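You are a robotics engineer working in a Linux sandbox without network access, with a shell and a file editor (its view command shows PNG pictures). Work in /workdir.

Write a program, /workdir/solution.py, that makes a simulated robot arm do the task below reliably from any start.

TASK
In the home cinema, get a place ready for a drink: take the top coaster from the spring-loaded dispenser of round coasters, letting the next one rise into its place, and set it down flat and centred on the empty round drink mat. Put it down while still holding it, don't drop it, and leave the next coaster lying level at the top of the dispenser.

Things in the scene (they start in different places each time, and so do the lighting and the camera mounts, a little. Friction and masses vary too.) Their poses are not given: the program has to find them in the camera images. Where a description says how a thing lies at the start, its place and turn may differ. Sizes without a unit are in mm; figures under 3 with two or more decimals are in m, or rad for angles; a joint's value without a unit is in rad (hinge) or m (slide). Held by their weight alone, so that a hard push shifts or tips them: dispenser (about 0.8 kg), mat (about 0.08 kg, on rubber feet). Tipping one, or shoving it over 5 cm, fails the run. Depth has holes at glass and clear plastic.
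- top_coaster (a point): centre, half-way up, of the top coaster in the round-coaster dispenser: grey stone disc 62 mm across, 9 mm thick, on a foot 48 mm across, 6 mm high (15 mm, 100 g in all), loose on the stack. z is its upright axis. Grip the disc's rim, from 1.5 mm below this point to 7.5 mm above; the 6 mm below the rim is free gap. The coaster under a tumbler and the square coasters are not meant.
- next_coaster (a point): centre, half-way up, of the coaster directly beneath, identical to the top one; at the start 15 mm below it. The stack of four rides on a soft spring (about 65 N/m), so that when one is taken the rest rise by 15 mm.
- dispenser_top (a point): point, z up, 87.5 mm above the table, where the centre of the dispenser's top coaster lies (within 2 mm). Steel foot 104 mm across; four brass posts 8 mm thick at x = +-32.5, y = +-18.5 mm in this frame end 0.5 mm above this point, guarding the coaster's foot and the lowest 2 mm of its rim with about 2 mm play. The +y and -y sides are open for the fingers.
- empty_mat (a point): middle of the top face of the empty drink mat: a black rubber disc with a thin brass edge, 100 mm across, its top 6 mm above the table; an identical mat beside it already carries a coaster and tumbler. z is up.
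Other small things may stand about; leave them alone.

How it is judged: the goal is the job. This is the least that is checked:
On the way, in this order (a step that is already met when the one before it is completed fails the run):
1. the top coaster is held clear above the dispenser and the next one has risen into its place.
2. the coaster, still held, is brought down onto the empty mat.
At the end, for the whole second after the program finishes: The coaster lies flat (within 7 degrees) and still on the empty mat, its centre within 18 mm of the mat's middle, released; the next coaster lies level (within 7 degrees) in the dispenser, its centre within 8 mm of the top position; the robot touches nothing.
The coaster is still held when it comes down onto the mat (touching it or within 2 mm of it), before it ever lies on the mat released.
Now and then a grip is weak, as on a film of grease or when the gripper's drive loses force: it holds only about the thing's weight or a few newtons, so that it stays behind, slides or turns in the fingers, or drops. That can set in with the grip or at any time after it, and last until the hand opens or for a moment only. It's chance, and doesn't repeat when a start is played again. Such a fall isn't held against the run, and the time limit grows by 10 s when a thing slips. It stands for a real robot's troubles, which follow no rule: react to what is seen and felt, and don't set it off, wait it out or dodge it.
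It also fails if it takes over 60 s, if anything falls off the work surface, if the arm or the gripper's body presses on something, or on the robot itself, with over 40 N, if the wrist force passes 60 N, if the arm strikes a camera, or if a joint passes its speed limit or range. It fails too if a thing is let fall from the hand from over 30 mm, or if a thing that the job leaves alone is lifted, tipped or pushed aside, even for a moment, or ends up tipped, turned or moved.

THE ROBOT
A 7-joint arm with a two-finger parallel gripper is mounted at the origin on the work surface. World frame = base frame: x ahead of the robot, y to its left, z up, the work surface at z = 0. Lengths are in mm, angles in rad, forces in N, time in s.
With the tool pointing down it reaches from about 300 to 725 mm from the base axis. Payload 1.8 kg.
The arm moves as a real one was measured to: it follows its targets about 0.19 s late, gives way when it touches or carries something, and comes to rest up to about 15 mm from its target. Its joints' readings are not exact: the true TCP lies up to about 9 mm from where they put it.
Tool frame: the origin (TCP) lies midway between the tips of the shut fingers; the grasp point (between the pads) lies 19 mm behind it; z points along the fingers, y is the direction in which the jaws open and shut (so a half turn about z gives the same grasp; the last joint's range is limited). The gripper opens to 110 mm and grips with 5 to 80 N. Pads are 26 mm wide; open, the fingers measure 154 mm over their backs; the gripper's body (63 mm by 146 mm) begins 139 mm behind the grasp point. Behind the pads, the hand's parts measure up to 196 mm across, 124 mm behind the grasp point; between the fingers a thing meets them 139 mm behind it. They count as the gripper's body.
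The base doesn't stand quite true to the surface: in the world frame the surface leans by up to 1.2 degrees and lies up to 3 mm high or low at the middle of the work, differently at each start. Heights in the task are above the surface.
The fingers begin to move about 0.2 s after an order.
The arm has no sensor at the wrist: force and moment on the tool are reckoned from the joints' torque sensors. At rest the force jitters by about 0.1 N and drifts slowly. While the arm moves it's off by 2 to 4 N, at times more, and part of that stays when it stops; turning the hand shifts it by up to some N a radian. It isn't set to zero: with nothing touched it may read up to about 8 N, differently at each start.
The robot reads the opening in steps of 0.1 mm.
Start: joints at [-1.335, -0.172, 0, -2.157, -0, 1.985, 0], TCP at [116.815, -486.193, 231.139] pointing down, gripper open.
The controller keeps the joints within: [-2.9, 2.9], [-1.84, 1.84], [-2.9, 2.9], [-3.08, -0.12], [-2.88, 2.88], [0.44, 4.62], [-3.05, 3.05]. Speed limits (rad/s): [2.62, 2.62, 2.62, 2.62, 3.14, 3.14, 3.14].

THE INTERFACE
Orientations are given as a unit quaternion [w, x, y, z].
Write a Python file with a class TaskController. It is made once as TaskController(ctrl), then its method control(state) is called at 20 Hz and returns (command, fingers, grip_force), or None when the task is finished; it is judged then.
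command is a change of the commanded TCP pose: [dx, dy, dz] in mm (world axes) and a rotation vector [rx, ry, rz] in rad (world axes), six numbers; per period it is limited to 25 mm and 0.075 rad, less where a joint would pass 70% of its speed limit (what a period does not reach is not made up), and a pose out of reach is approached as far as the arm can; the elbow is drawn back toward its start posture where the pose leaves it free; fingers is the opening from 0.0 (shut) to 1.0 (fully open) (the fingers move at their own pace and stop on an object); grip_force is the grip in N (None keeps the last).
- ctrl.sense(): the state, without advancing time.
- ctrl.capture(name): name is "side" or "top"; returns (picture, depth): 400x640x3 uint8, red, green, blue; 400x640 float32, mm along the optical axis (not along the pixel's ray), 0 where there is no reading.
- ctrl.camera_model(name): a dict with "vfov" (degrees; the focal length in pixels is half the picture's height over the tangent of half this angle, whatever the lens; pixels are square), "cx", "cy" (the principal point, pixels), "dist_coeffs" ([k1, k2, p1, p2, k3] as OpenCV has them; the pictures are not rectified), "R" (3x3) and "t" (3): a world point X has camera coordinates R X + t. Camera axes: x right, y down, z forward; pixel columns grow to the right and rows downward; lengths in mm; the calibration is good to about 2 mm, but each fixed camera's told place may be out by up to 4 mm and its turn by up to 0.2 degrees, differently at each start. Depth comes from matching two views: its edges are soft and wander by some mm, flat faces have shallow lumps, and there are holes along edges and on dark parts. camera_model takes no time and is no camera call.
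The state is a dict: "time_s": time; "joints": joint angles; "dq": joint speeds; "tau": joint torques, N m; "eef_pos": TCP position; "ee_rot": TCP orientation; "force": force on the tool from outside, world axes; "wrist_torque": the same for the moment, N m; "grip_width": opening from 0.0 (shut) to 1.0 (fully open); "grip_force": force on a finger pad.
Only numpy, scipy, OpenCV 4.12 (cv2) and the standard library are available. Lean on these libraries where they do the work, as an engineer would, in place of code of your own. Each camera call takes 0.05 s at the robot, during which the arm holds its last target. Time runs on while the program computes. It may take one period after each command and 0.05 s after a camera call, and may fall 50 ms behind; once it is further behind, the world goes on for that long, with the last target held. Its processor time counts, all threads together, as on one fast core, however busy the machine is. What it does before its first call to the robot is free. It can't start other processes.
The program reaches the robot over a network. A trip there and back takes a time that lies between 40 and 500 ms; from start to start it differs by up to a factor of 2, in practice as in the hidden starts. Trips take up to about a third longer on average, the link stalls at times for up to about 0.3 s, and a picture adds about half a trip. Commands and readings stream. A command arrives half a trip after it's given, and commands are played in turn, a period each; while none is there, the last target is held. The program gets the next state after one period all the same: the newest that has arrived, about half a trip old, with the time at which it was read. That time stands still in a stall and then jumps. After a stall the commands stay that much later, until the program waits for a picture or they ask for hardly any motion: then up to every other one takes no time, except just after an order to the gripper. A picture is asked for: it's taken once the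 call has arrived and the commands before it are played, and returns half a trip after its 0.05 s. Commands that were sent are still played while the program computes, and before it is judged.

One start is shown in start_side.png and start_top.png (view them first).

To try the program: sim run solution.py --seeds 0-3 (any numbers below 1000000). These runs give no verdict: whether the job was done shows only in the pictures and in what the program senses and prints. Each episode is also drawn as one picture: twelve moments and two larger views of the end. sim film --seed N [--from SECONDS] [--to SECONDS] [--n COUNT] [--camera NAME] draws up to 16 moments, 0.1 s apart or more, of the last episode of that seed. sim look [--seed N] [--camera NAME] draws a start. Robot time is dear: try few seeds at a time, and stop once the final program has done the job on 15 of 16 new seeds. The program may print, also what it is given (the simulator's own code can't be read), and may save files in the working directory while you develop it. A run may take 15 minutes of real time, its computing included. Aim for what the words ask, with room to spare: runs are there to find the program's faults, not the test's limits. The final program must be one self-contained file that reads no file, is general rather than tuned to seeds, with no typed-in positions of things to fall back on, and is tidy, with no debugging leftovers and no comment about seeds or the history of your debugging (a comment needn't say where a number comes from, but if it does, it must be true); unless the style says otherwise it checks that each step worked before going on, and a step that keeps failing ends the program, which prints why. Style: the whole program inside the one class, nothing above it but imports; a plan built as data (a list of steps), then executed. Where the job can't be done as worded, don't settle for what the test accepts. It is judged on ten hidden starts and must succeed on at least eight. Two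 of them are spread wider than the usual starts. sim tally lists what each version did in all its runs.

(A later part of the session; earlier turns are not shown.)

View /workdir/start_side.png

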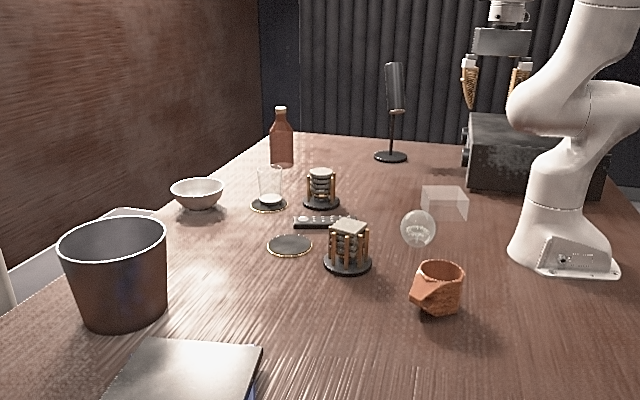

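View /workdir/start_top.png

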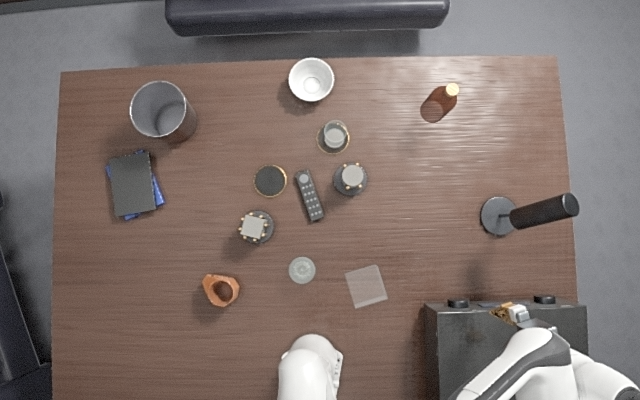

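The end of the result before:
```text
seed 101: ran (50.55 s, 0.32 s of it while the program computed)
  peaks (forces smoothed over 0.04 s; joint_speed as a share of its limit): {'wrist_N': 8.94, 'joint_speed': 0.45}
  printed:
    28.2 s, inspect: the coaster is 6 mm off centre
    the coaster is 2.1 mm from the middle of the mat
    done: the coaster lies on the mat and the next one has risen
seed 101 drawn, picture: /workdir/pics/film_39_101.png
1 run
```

```bash
cd /workdir; sed -i 's/LATE = 33.0/LATE = 32.0/' solution.py; md5sum solution.py; sim run solution.py --seeds 2000-2007 | grep -v printed: | sed 's/(forces.*limit)//'
```

```text
4ce8d6e745f56e9d959ccd26c1958069  solution.py
seed 2000: ran (29.76 s, 0.25 s of it while the program computed)
  peaks : {'wrist_N': 8.36, 'joint_speed': 0.32}
    the coaster is 2.9 mm from the middle of the mat
    done: the coaster lies on the mat and the next one has risen
seed 2001: ran (28.1 s, 0.17 s of it while the program computed)
  peaks : {'wrist_N': 7.83, 'joint_speed': 0.29}
    the coaster is 3.9 mm from the middle of the mat
    done: the coaster lies on the mat and the next one has risen
seed 2002: ran (28.27 s, 0.19 s of it while the program computed)
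  peaks : {'wrist_N': 8.56, 'joint_speed': 0.35}
    the coaster is 4.4 mm from the middle of the mat
    done: the coaster lies on the mat and the next one has risen
seed 2003: ran (28.04 s, 0.23 s of it while the program computed)
  peaks : {'wrist_N': 8.19, 'joint_speed': 0.36}
    the coaster is 5.3 mm from the middle of the mat
    done: the coaster lies on the mat and the next one has risen
seed 2004: ran (26.63 s, 0.16 s of it while the program computed)
  peaks : {'wrist_N': 8.5, 'joint_speed': 0.28}
    the coaster is 1.4 mm from the middle of the mat
    done: the coaster lies on the mat and the next one has risen
seed 2005: ran (33.82 s, 0.21 s of it while the program computed)
  peaks : {'wrist_N': 9.3, 'joint_speed': 0.45}
    the coaster is 8.0 mm from the middle of the mat
    done: the coaster lies on the mat and the next one has risen
seed 2006: ran (29.53 s, 0.38 s of it while the program computed)
  peaks : {'wrist_N': 8.06, 'joint_speed': 0.37}
    the coaster is 1.3 mm from the middle of the mat
    done: the coaster lies on the mat and the next one has risen
seed 2007: ran (27.23 s, 0.09 s of it while the program computed)
  peaks : {'wrist_N': 7.57, 'joint_speed': 0.4}
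    the coaster is 2.2 mm from the middle of the mat
    done: the coaster lies on the mat and the next one has risen
seed 2000 drawn, picture: /workdir/pics/film_47_2000.png
seed 2001 drawn, picture: /workdir/pics/film_47_2001.png
seed 2002 drawn, picture: /workdir/pics/film_47_2002.png
seed 2003 drawn, picture: /workdir/pics/film_47_2003.png
seed 2004 drawn, picture: /workdir/pics/film_47_2004.png
seed 2005 drawn, picture: /workdir/pics/film_47_2005.png
seed 2006 drawn, picture: /workdir/pics/film_47_2006.png
seed 2007 drawn, picture: /workdir/pics/film_47_2007.png
8 run
```

```bash
cd /workdir; sim run solution.py --seeds 2008-2015 | grep -vE "printed:|drawn" | sed 's/(forces.*limit)//'; python3 - <<'E'
import cv2,glob,numpy as np
for k,name in ((0,'t.png'),(8,'s.png')):
    T=[]
    for s in range(2000+k,2008+k):
        im=cv2.imread(glob.glob('/workdir/pics/film_*_%d.png'%s)[0])
        a=cv2.resize(im[0:225,0:300][50:225,20:260],(480,350)); b=im[675:,600:][100:450,40:520]; c=im[675:,:600][70:340,60:540]
        t=np.vstack([a,b,c]); cv2.putText(t,str(s),(5,25),0,.8,(0,255,255),2); T.append(t)
    cv2.imwrite('/workdir/'+name,np.vstack([np.hstack(T[:4]),np.hstack(T[4:])]))
E
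```

View /workdir/t.png

View /workdir/s.png

```text
seed 2008: ran (29.06 s, 0.15 s of it while the program computed)
  peaks : {'wrist_N': 8.07, 'joint_speed': 0.49}
    the coaster is 4.0 mm from the middle of the mat
    done: the coaster lies on the mat and the next one has risen
seed 2009: ran (29.21 s, 0.34 s of it while the program computed)
  peaks : {'wrist_N': 7.77, 'joint_speed': 0.27}
    the coaster is 2.7 mm from the middle of the mat
    done: the coaster lies on the mat and the next one has risen
seed 2010: ran (34.1 s, 0.3 s of it while the program computed)
  peaks : {'wrist_N': 9.2, 'joint_speed': 0.44}
    the coaster is 3.2 mm from the middle of the mat
    done: the coaster lies on the mat and the next one has risen
seed 2011: ran (29.29 s, 0.19 s of it while the program computed)
  peaks : {'wrist_N': 7.74, 'joint_speed': 0.37}
    the coaster is 5.8 mm from the middle of the mat
    done: the coaster lies on the mat and the next one has risen
seed 2012: ran (30.41 s, 0.28 s of it while the program computed)
  peaks : {'wrist_N': 10.23, 'joint_speed': 0.47}
    the coaster is 5.5 mm from the middle of the mat
    done: the coaster lies on the mat and the next one has risen
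seed 2013: ran (28.22 s, 0.17 s of it while the program computed)
  peaks : {'wrist_N': 9.65, 'joint_speed': 0.55}
    the coaster is 3.3 mm from the middle of the mat
    done: the coaster lies on the mat and the next one has risen
seed 2014: ran (30.68 s, 0.31 s of it while the program computed)
  peaks : {'wrist_N': 8.67, 'joint_speed': 0.42}
    the coaster is 3.7 mm from the middle of the mat
    done: the coaster lies on the mat and the next one has risen
seed 2015: ran (27.52 s, 0.28 s of it while the program computed)
  peaks : {'wrist_N': 7.53, 'joint_speed': 0.51}
    the coaster is 2.6 mm from the middle of the mat
    done: the coaster lies on the mat and the next one has risen
8 run
```

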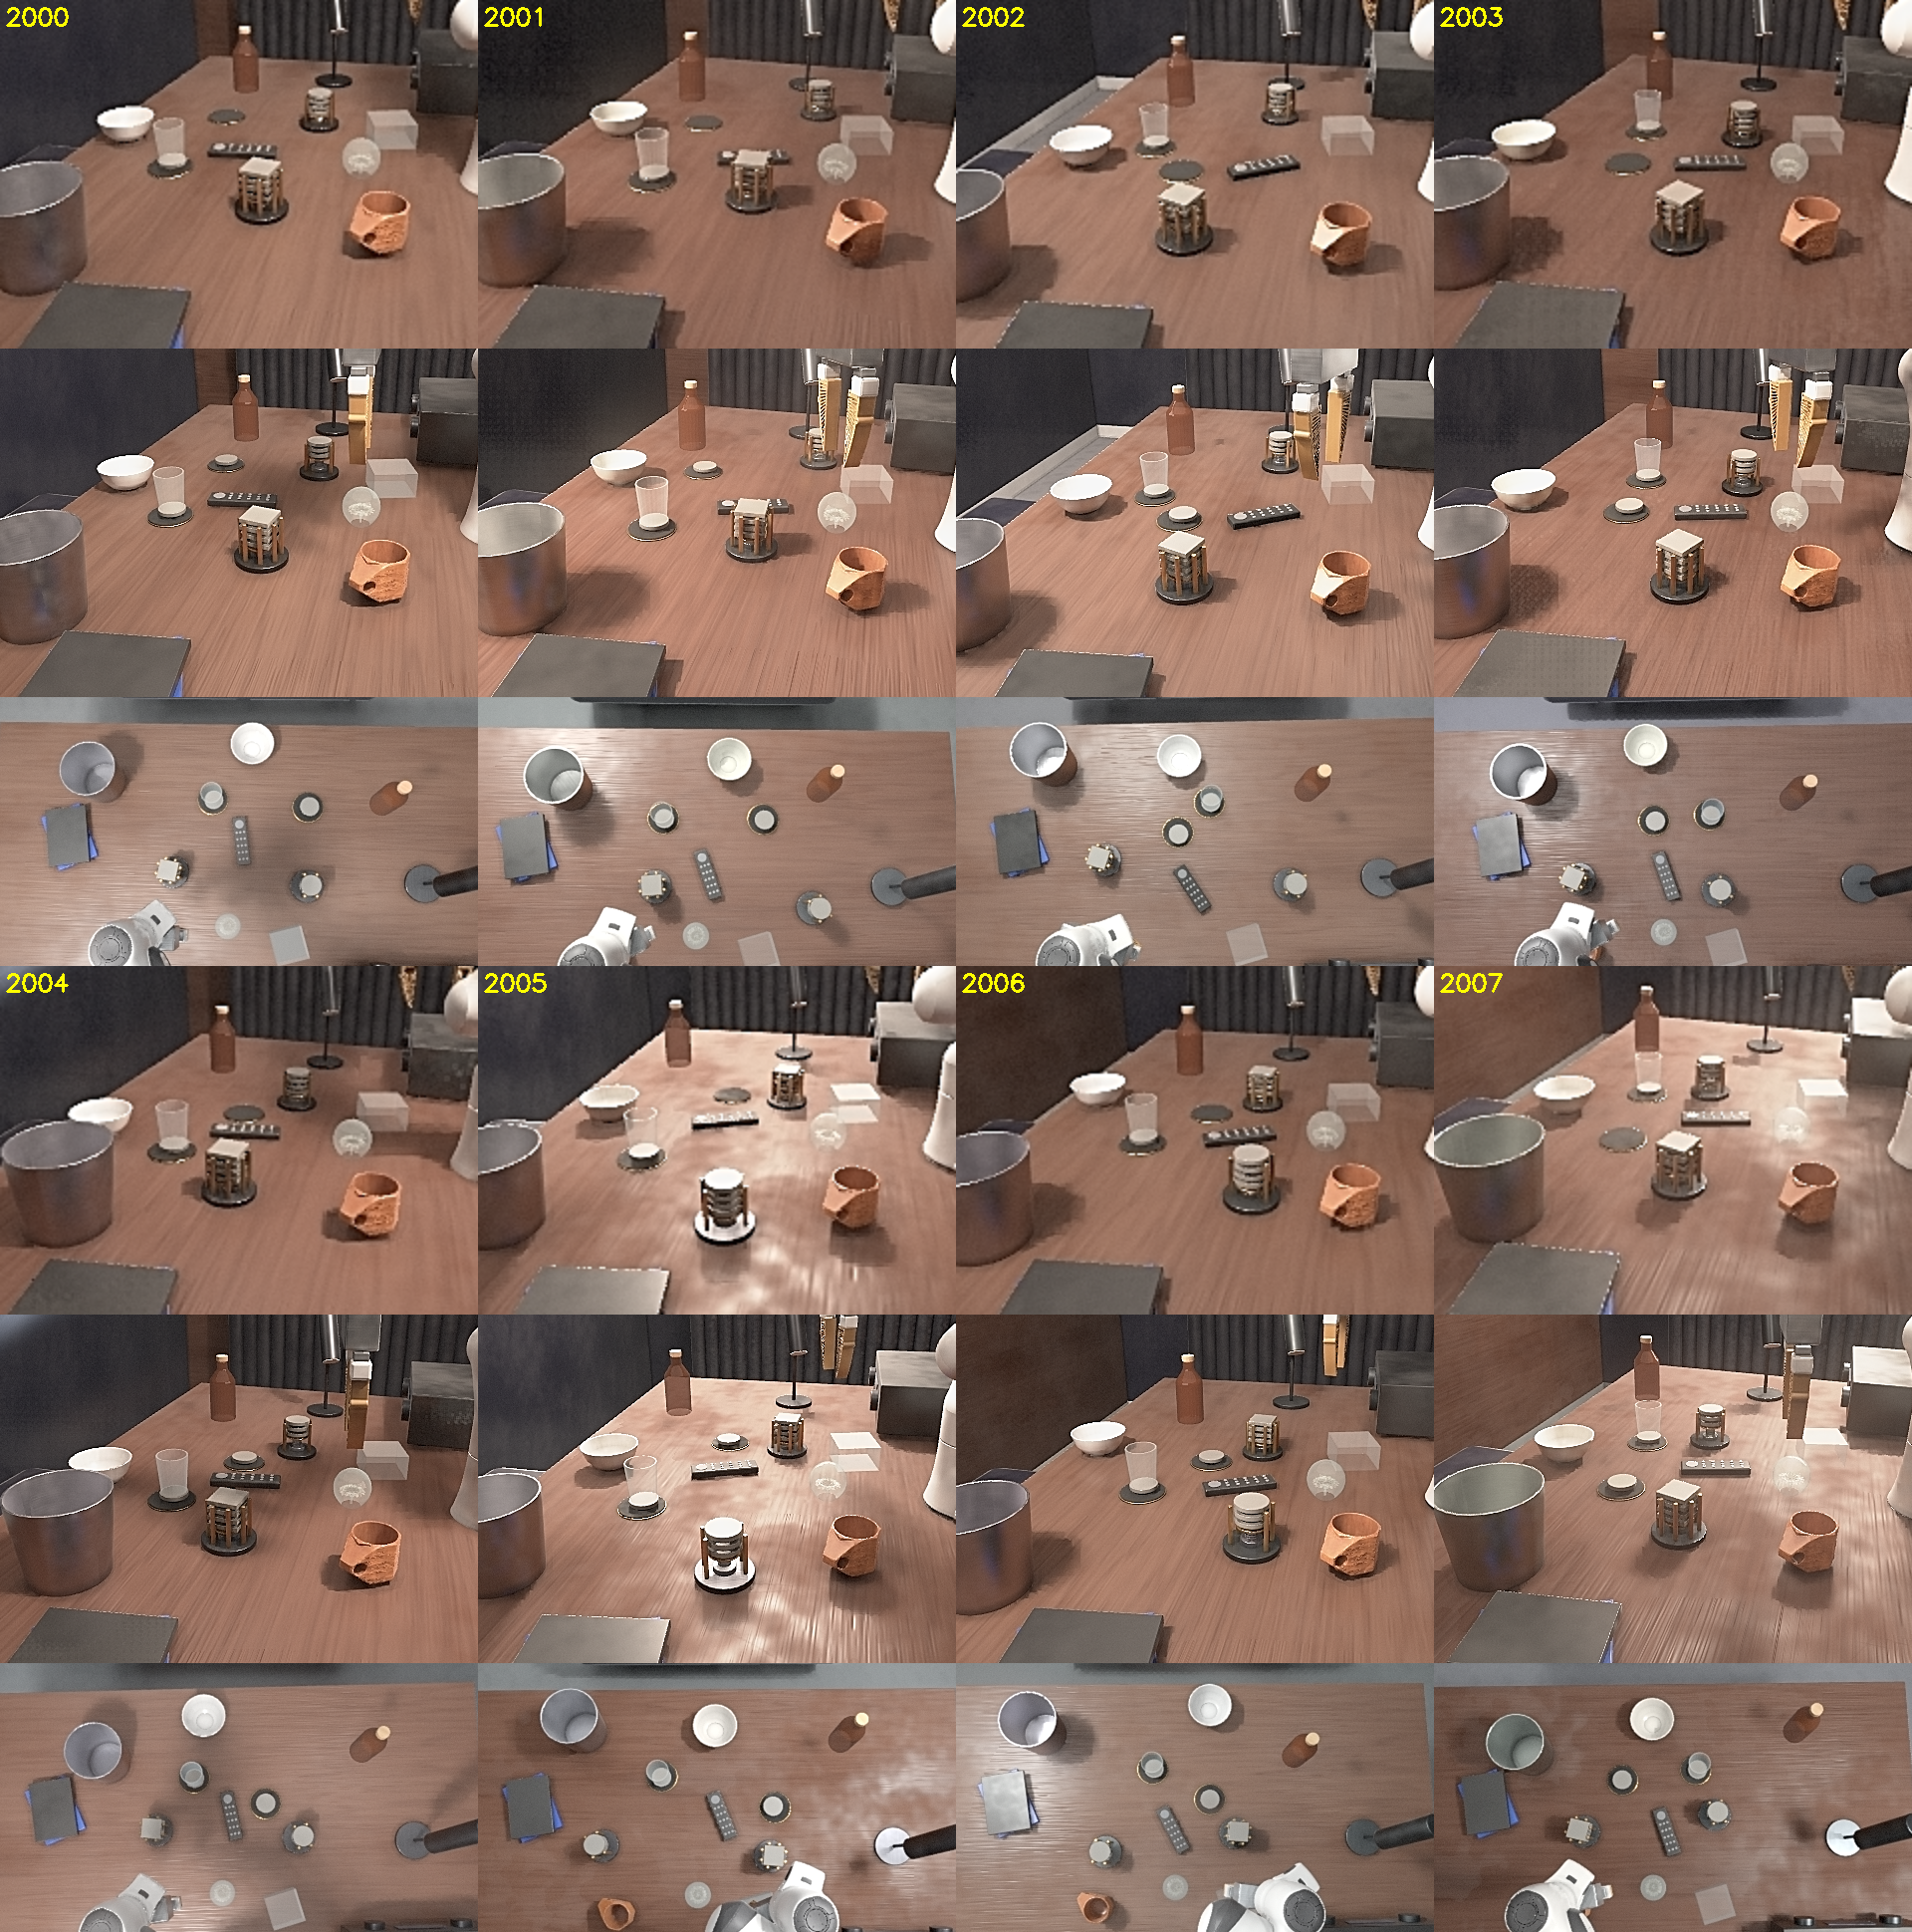

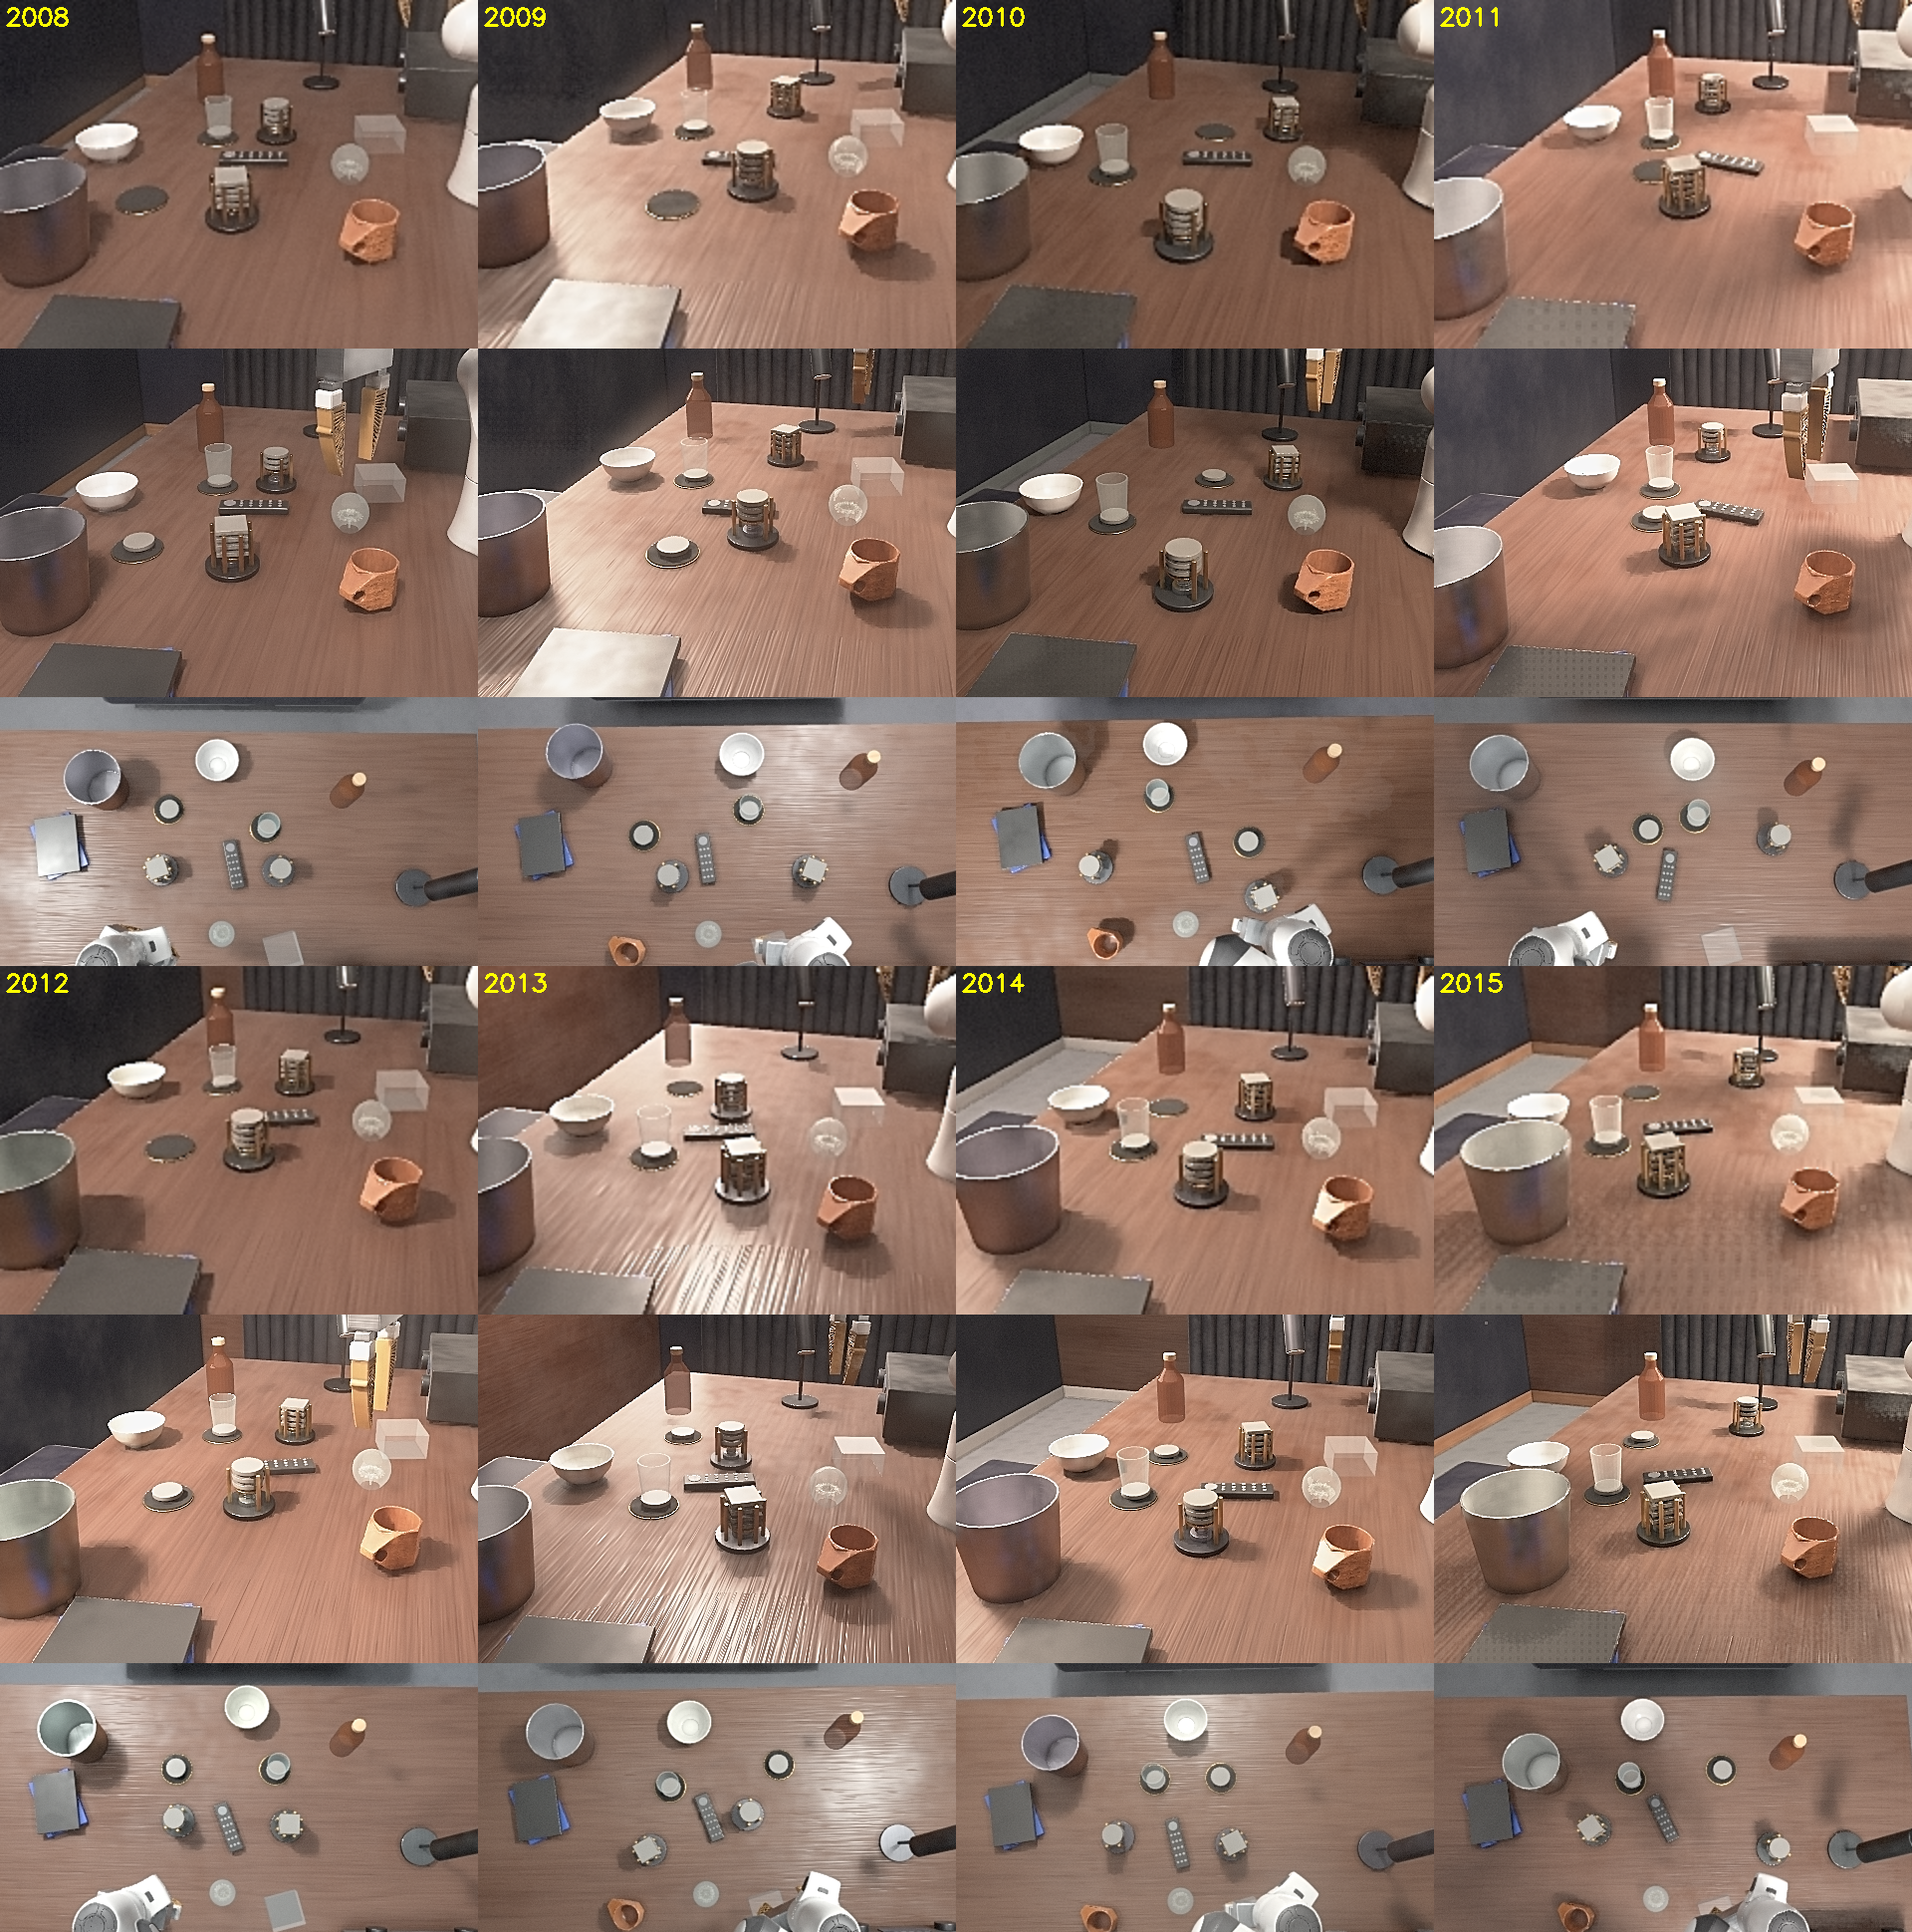

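```bash
cd /workdir; sim tally | tail -25 | cut -c1-150; mkdir -p dev; mv a[0-9].py t[a-e].* dbg*.py exp*.py grab.py per.py util.py v.py v2.py ov.py plot.py ed.py mk*.sh s.png t.png z.png data dev/; rm -rf __pycache__; md5sum solution.py; grep -nE "open\(|pickle|seed|debug" solution.py; ls
```

```text
versions 1-3: 15 runs
version 4, dbg.py: 6 runs, on seeds 3-8; peak wrist force 8 N, highest fall 0 mm, largest shift of a thing to be left alone 16 mm
version 5, ta.py: 1 runs, on seeds 10; peak wrist force 9 N, highest fall 0 mm, largest shift of a thing to be left alone 15 mm
version 6, tb.py: 1 runs, on seeds 11; peak wrist force 9 N, highest fall 25 mm, largest shift of a thing to be left alone 14 mm
version 7, tc.py: 1 runs, on seeds 12; peak wrist force 7 N, highest fall 26 mm, largest shift of a thing to be left alone 17 mm
version 8, td.py: 1 runs, on seeds 13; peak wrist force 9 N, highest fall 5 mm, largest shift of a thing to be left alone 15 mm
version 9, ta.py: 1 runs, on seeds 14; peak wrist force 7 N, highest fall 132 mm, largest shift of a thing to be left alone 14 mm
version 10, tb.py: 1 runs, on seeds 15; peak wrist force 9 N, highest fall 42 mm, largest shift of a thing to be left alone 15 mm
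version 11, tc.py: 1 runs, on seeds 16; peak wrist force 8 N, highest fall 74 mm, largest shift of a thing to be left alone 16 mm
version 12, solution.py: 8 runs, on seeds 100-107; peak wrist force 10 N, highest fall 0 mm, largest shift of a thing to be left alone 16 mm
version 13, dbg.py: 2 runs, on seeds 106-107; peak wrist force 9 N, highest fall 0 mm, largest shift of a thing to be left alone 15 mm
version 14, te.py: 1 runs, on seeds 101; peak wrist force 9 N, highest fall 0 mm, largest shift of a thing to be left alone 16 mm
version 15, solution.py as it stands: 16 runs, on seeds 2000-2015; peak wrist force 10 N, highest fall 0 mm, largest shift of a thing to be left alone
4ce8d6e745f56e9d959ccd26c1958069  solution.py
dev
pics
solution.py
start_side.png
start_top.png
```

```bash
cd /workdir; sim tally | tail -3; sim tally --help; cd dev; python3 - <<'E'
import pickle,cv2,numpy as np
T=[]
for n in ('451_302','597_-253','520_189','473_-148','536_321','499_219'):
    d=pickle.load(open('data/r_%s.pkl'%n,'rb')); a,b=d['views'][0],d['views'][-1]
    h=np.nan_to_num(cv2.blur(np.nan_to_num(b['height'])-np.nan_to_num(a['height']),(3,3)))
    g=[cv2.cvtColor(v['rgb'],cv2.COLOR_RGB2GRAY).astype('f4') for v in (a,b)]; g=[x*140/np.median(x) for x in g]
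    T.append(np.clip(np.dstack([g[1],g[1],g[0]]),0,255).astype('u1')[30:340,70:590])
cv2.imwrite('z.png',cv2.resize(np.vstack([np.hstack(T[:3]),np.hstack(T[3:])]),None,fx=1.25,fy=1.25))
E
```

View /workdir/dev/z.png

```text
version 13, dbg.py: 2 runs, on seeds 106-107; peak wrist force 9 N, highest fall 0 mm, largest shift of a thing to be left alone 15 mm
version 14, te.py: 1 runs, on seeds 101; peak wrist force 9 N, highest fall 0 mm, largest shift of a thing to be left alone 16 mm
version 15, solution.py as it stands: 16 runs, on seeds 2000-2015; peak wrist force 10 N, highest fall 0 mm, largest shift of a thing to be left alone 17 mm
usage: sim tally [-h] [program]

positional arguments:
  program

options:
  -h, --help  show this help message and exit
```

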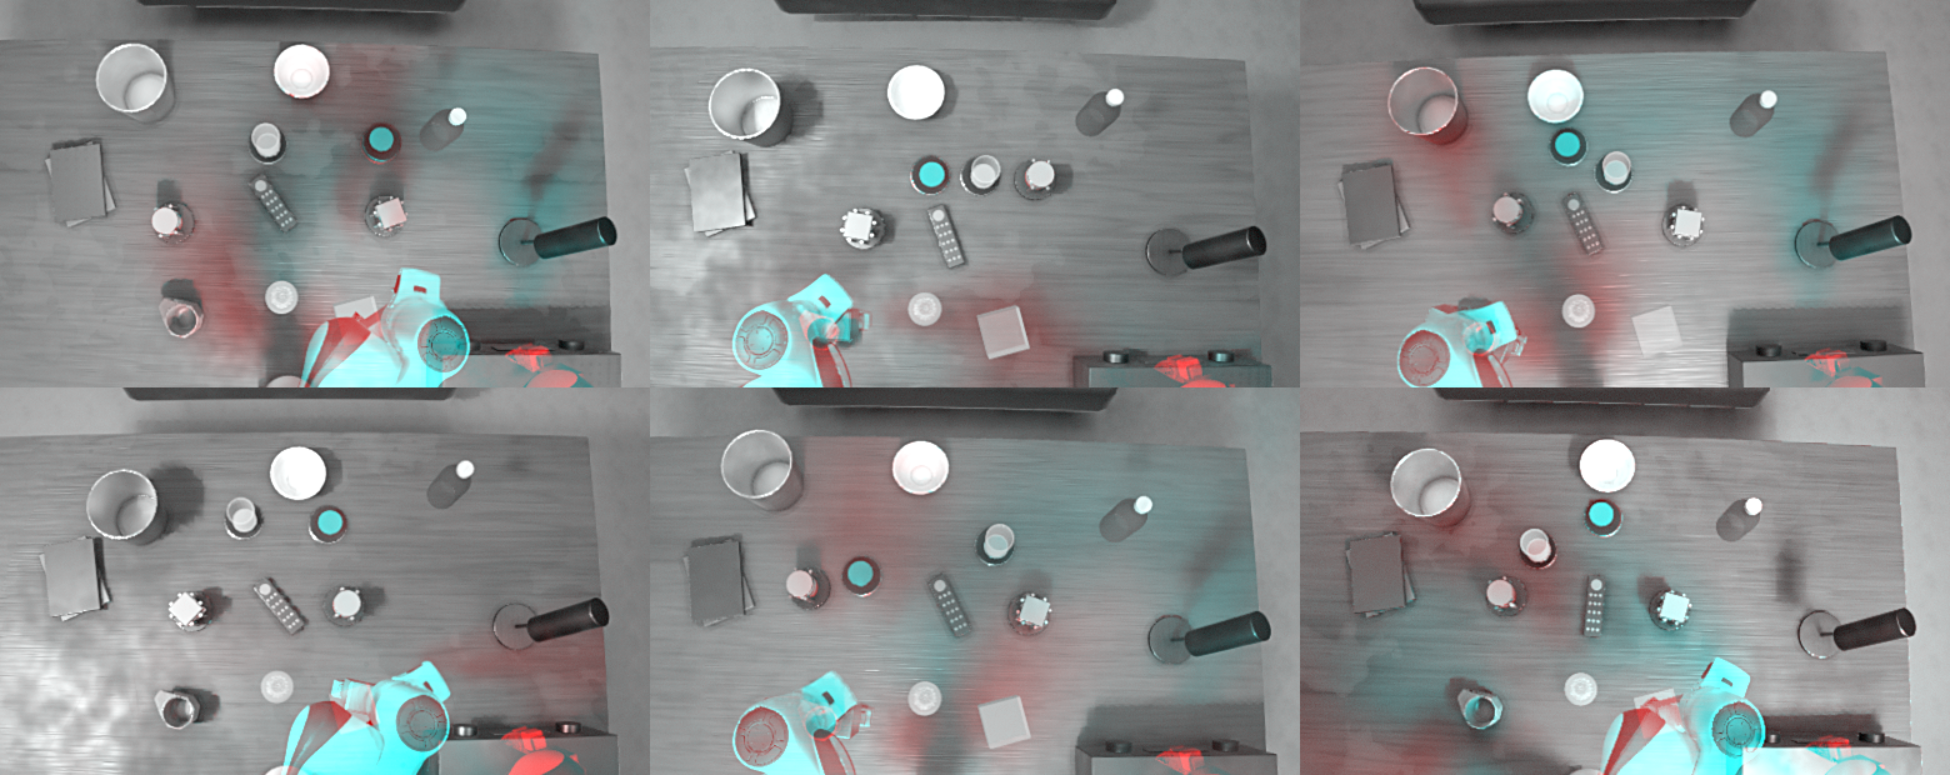

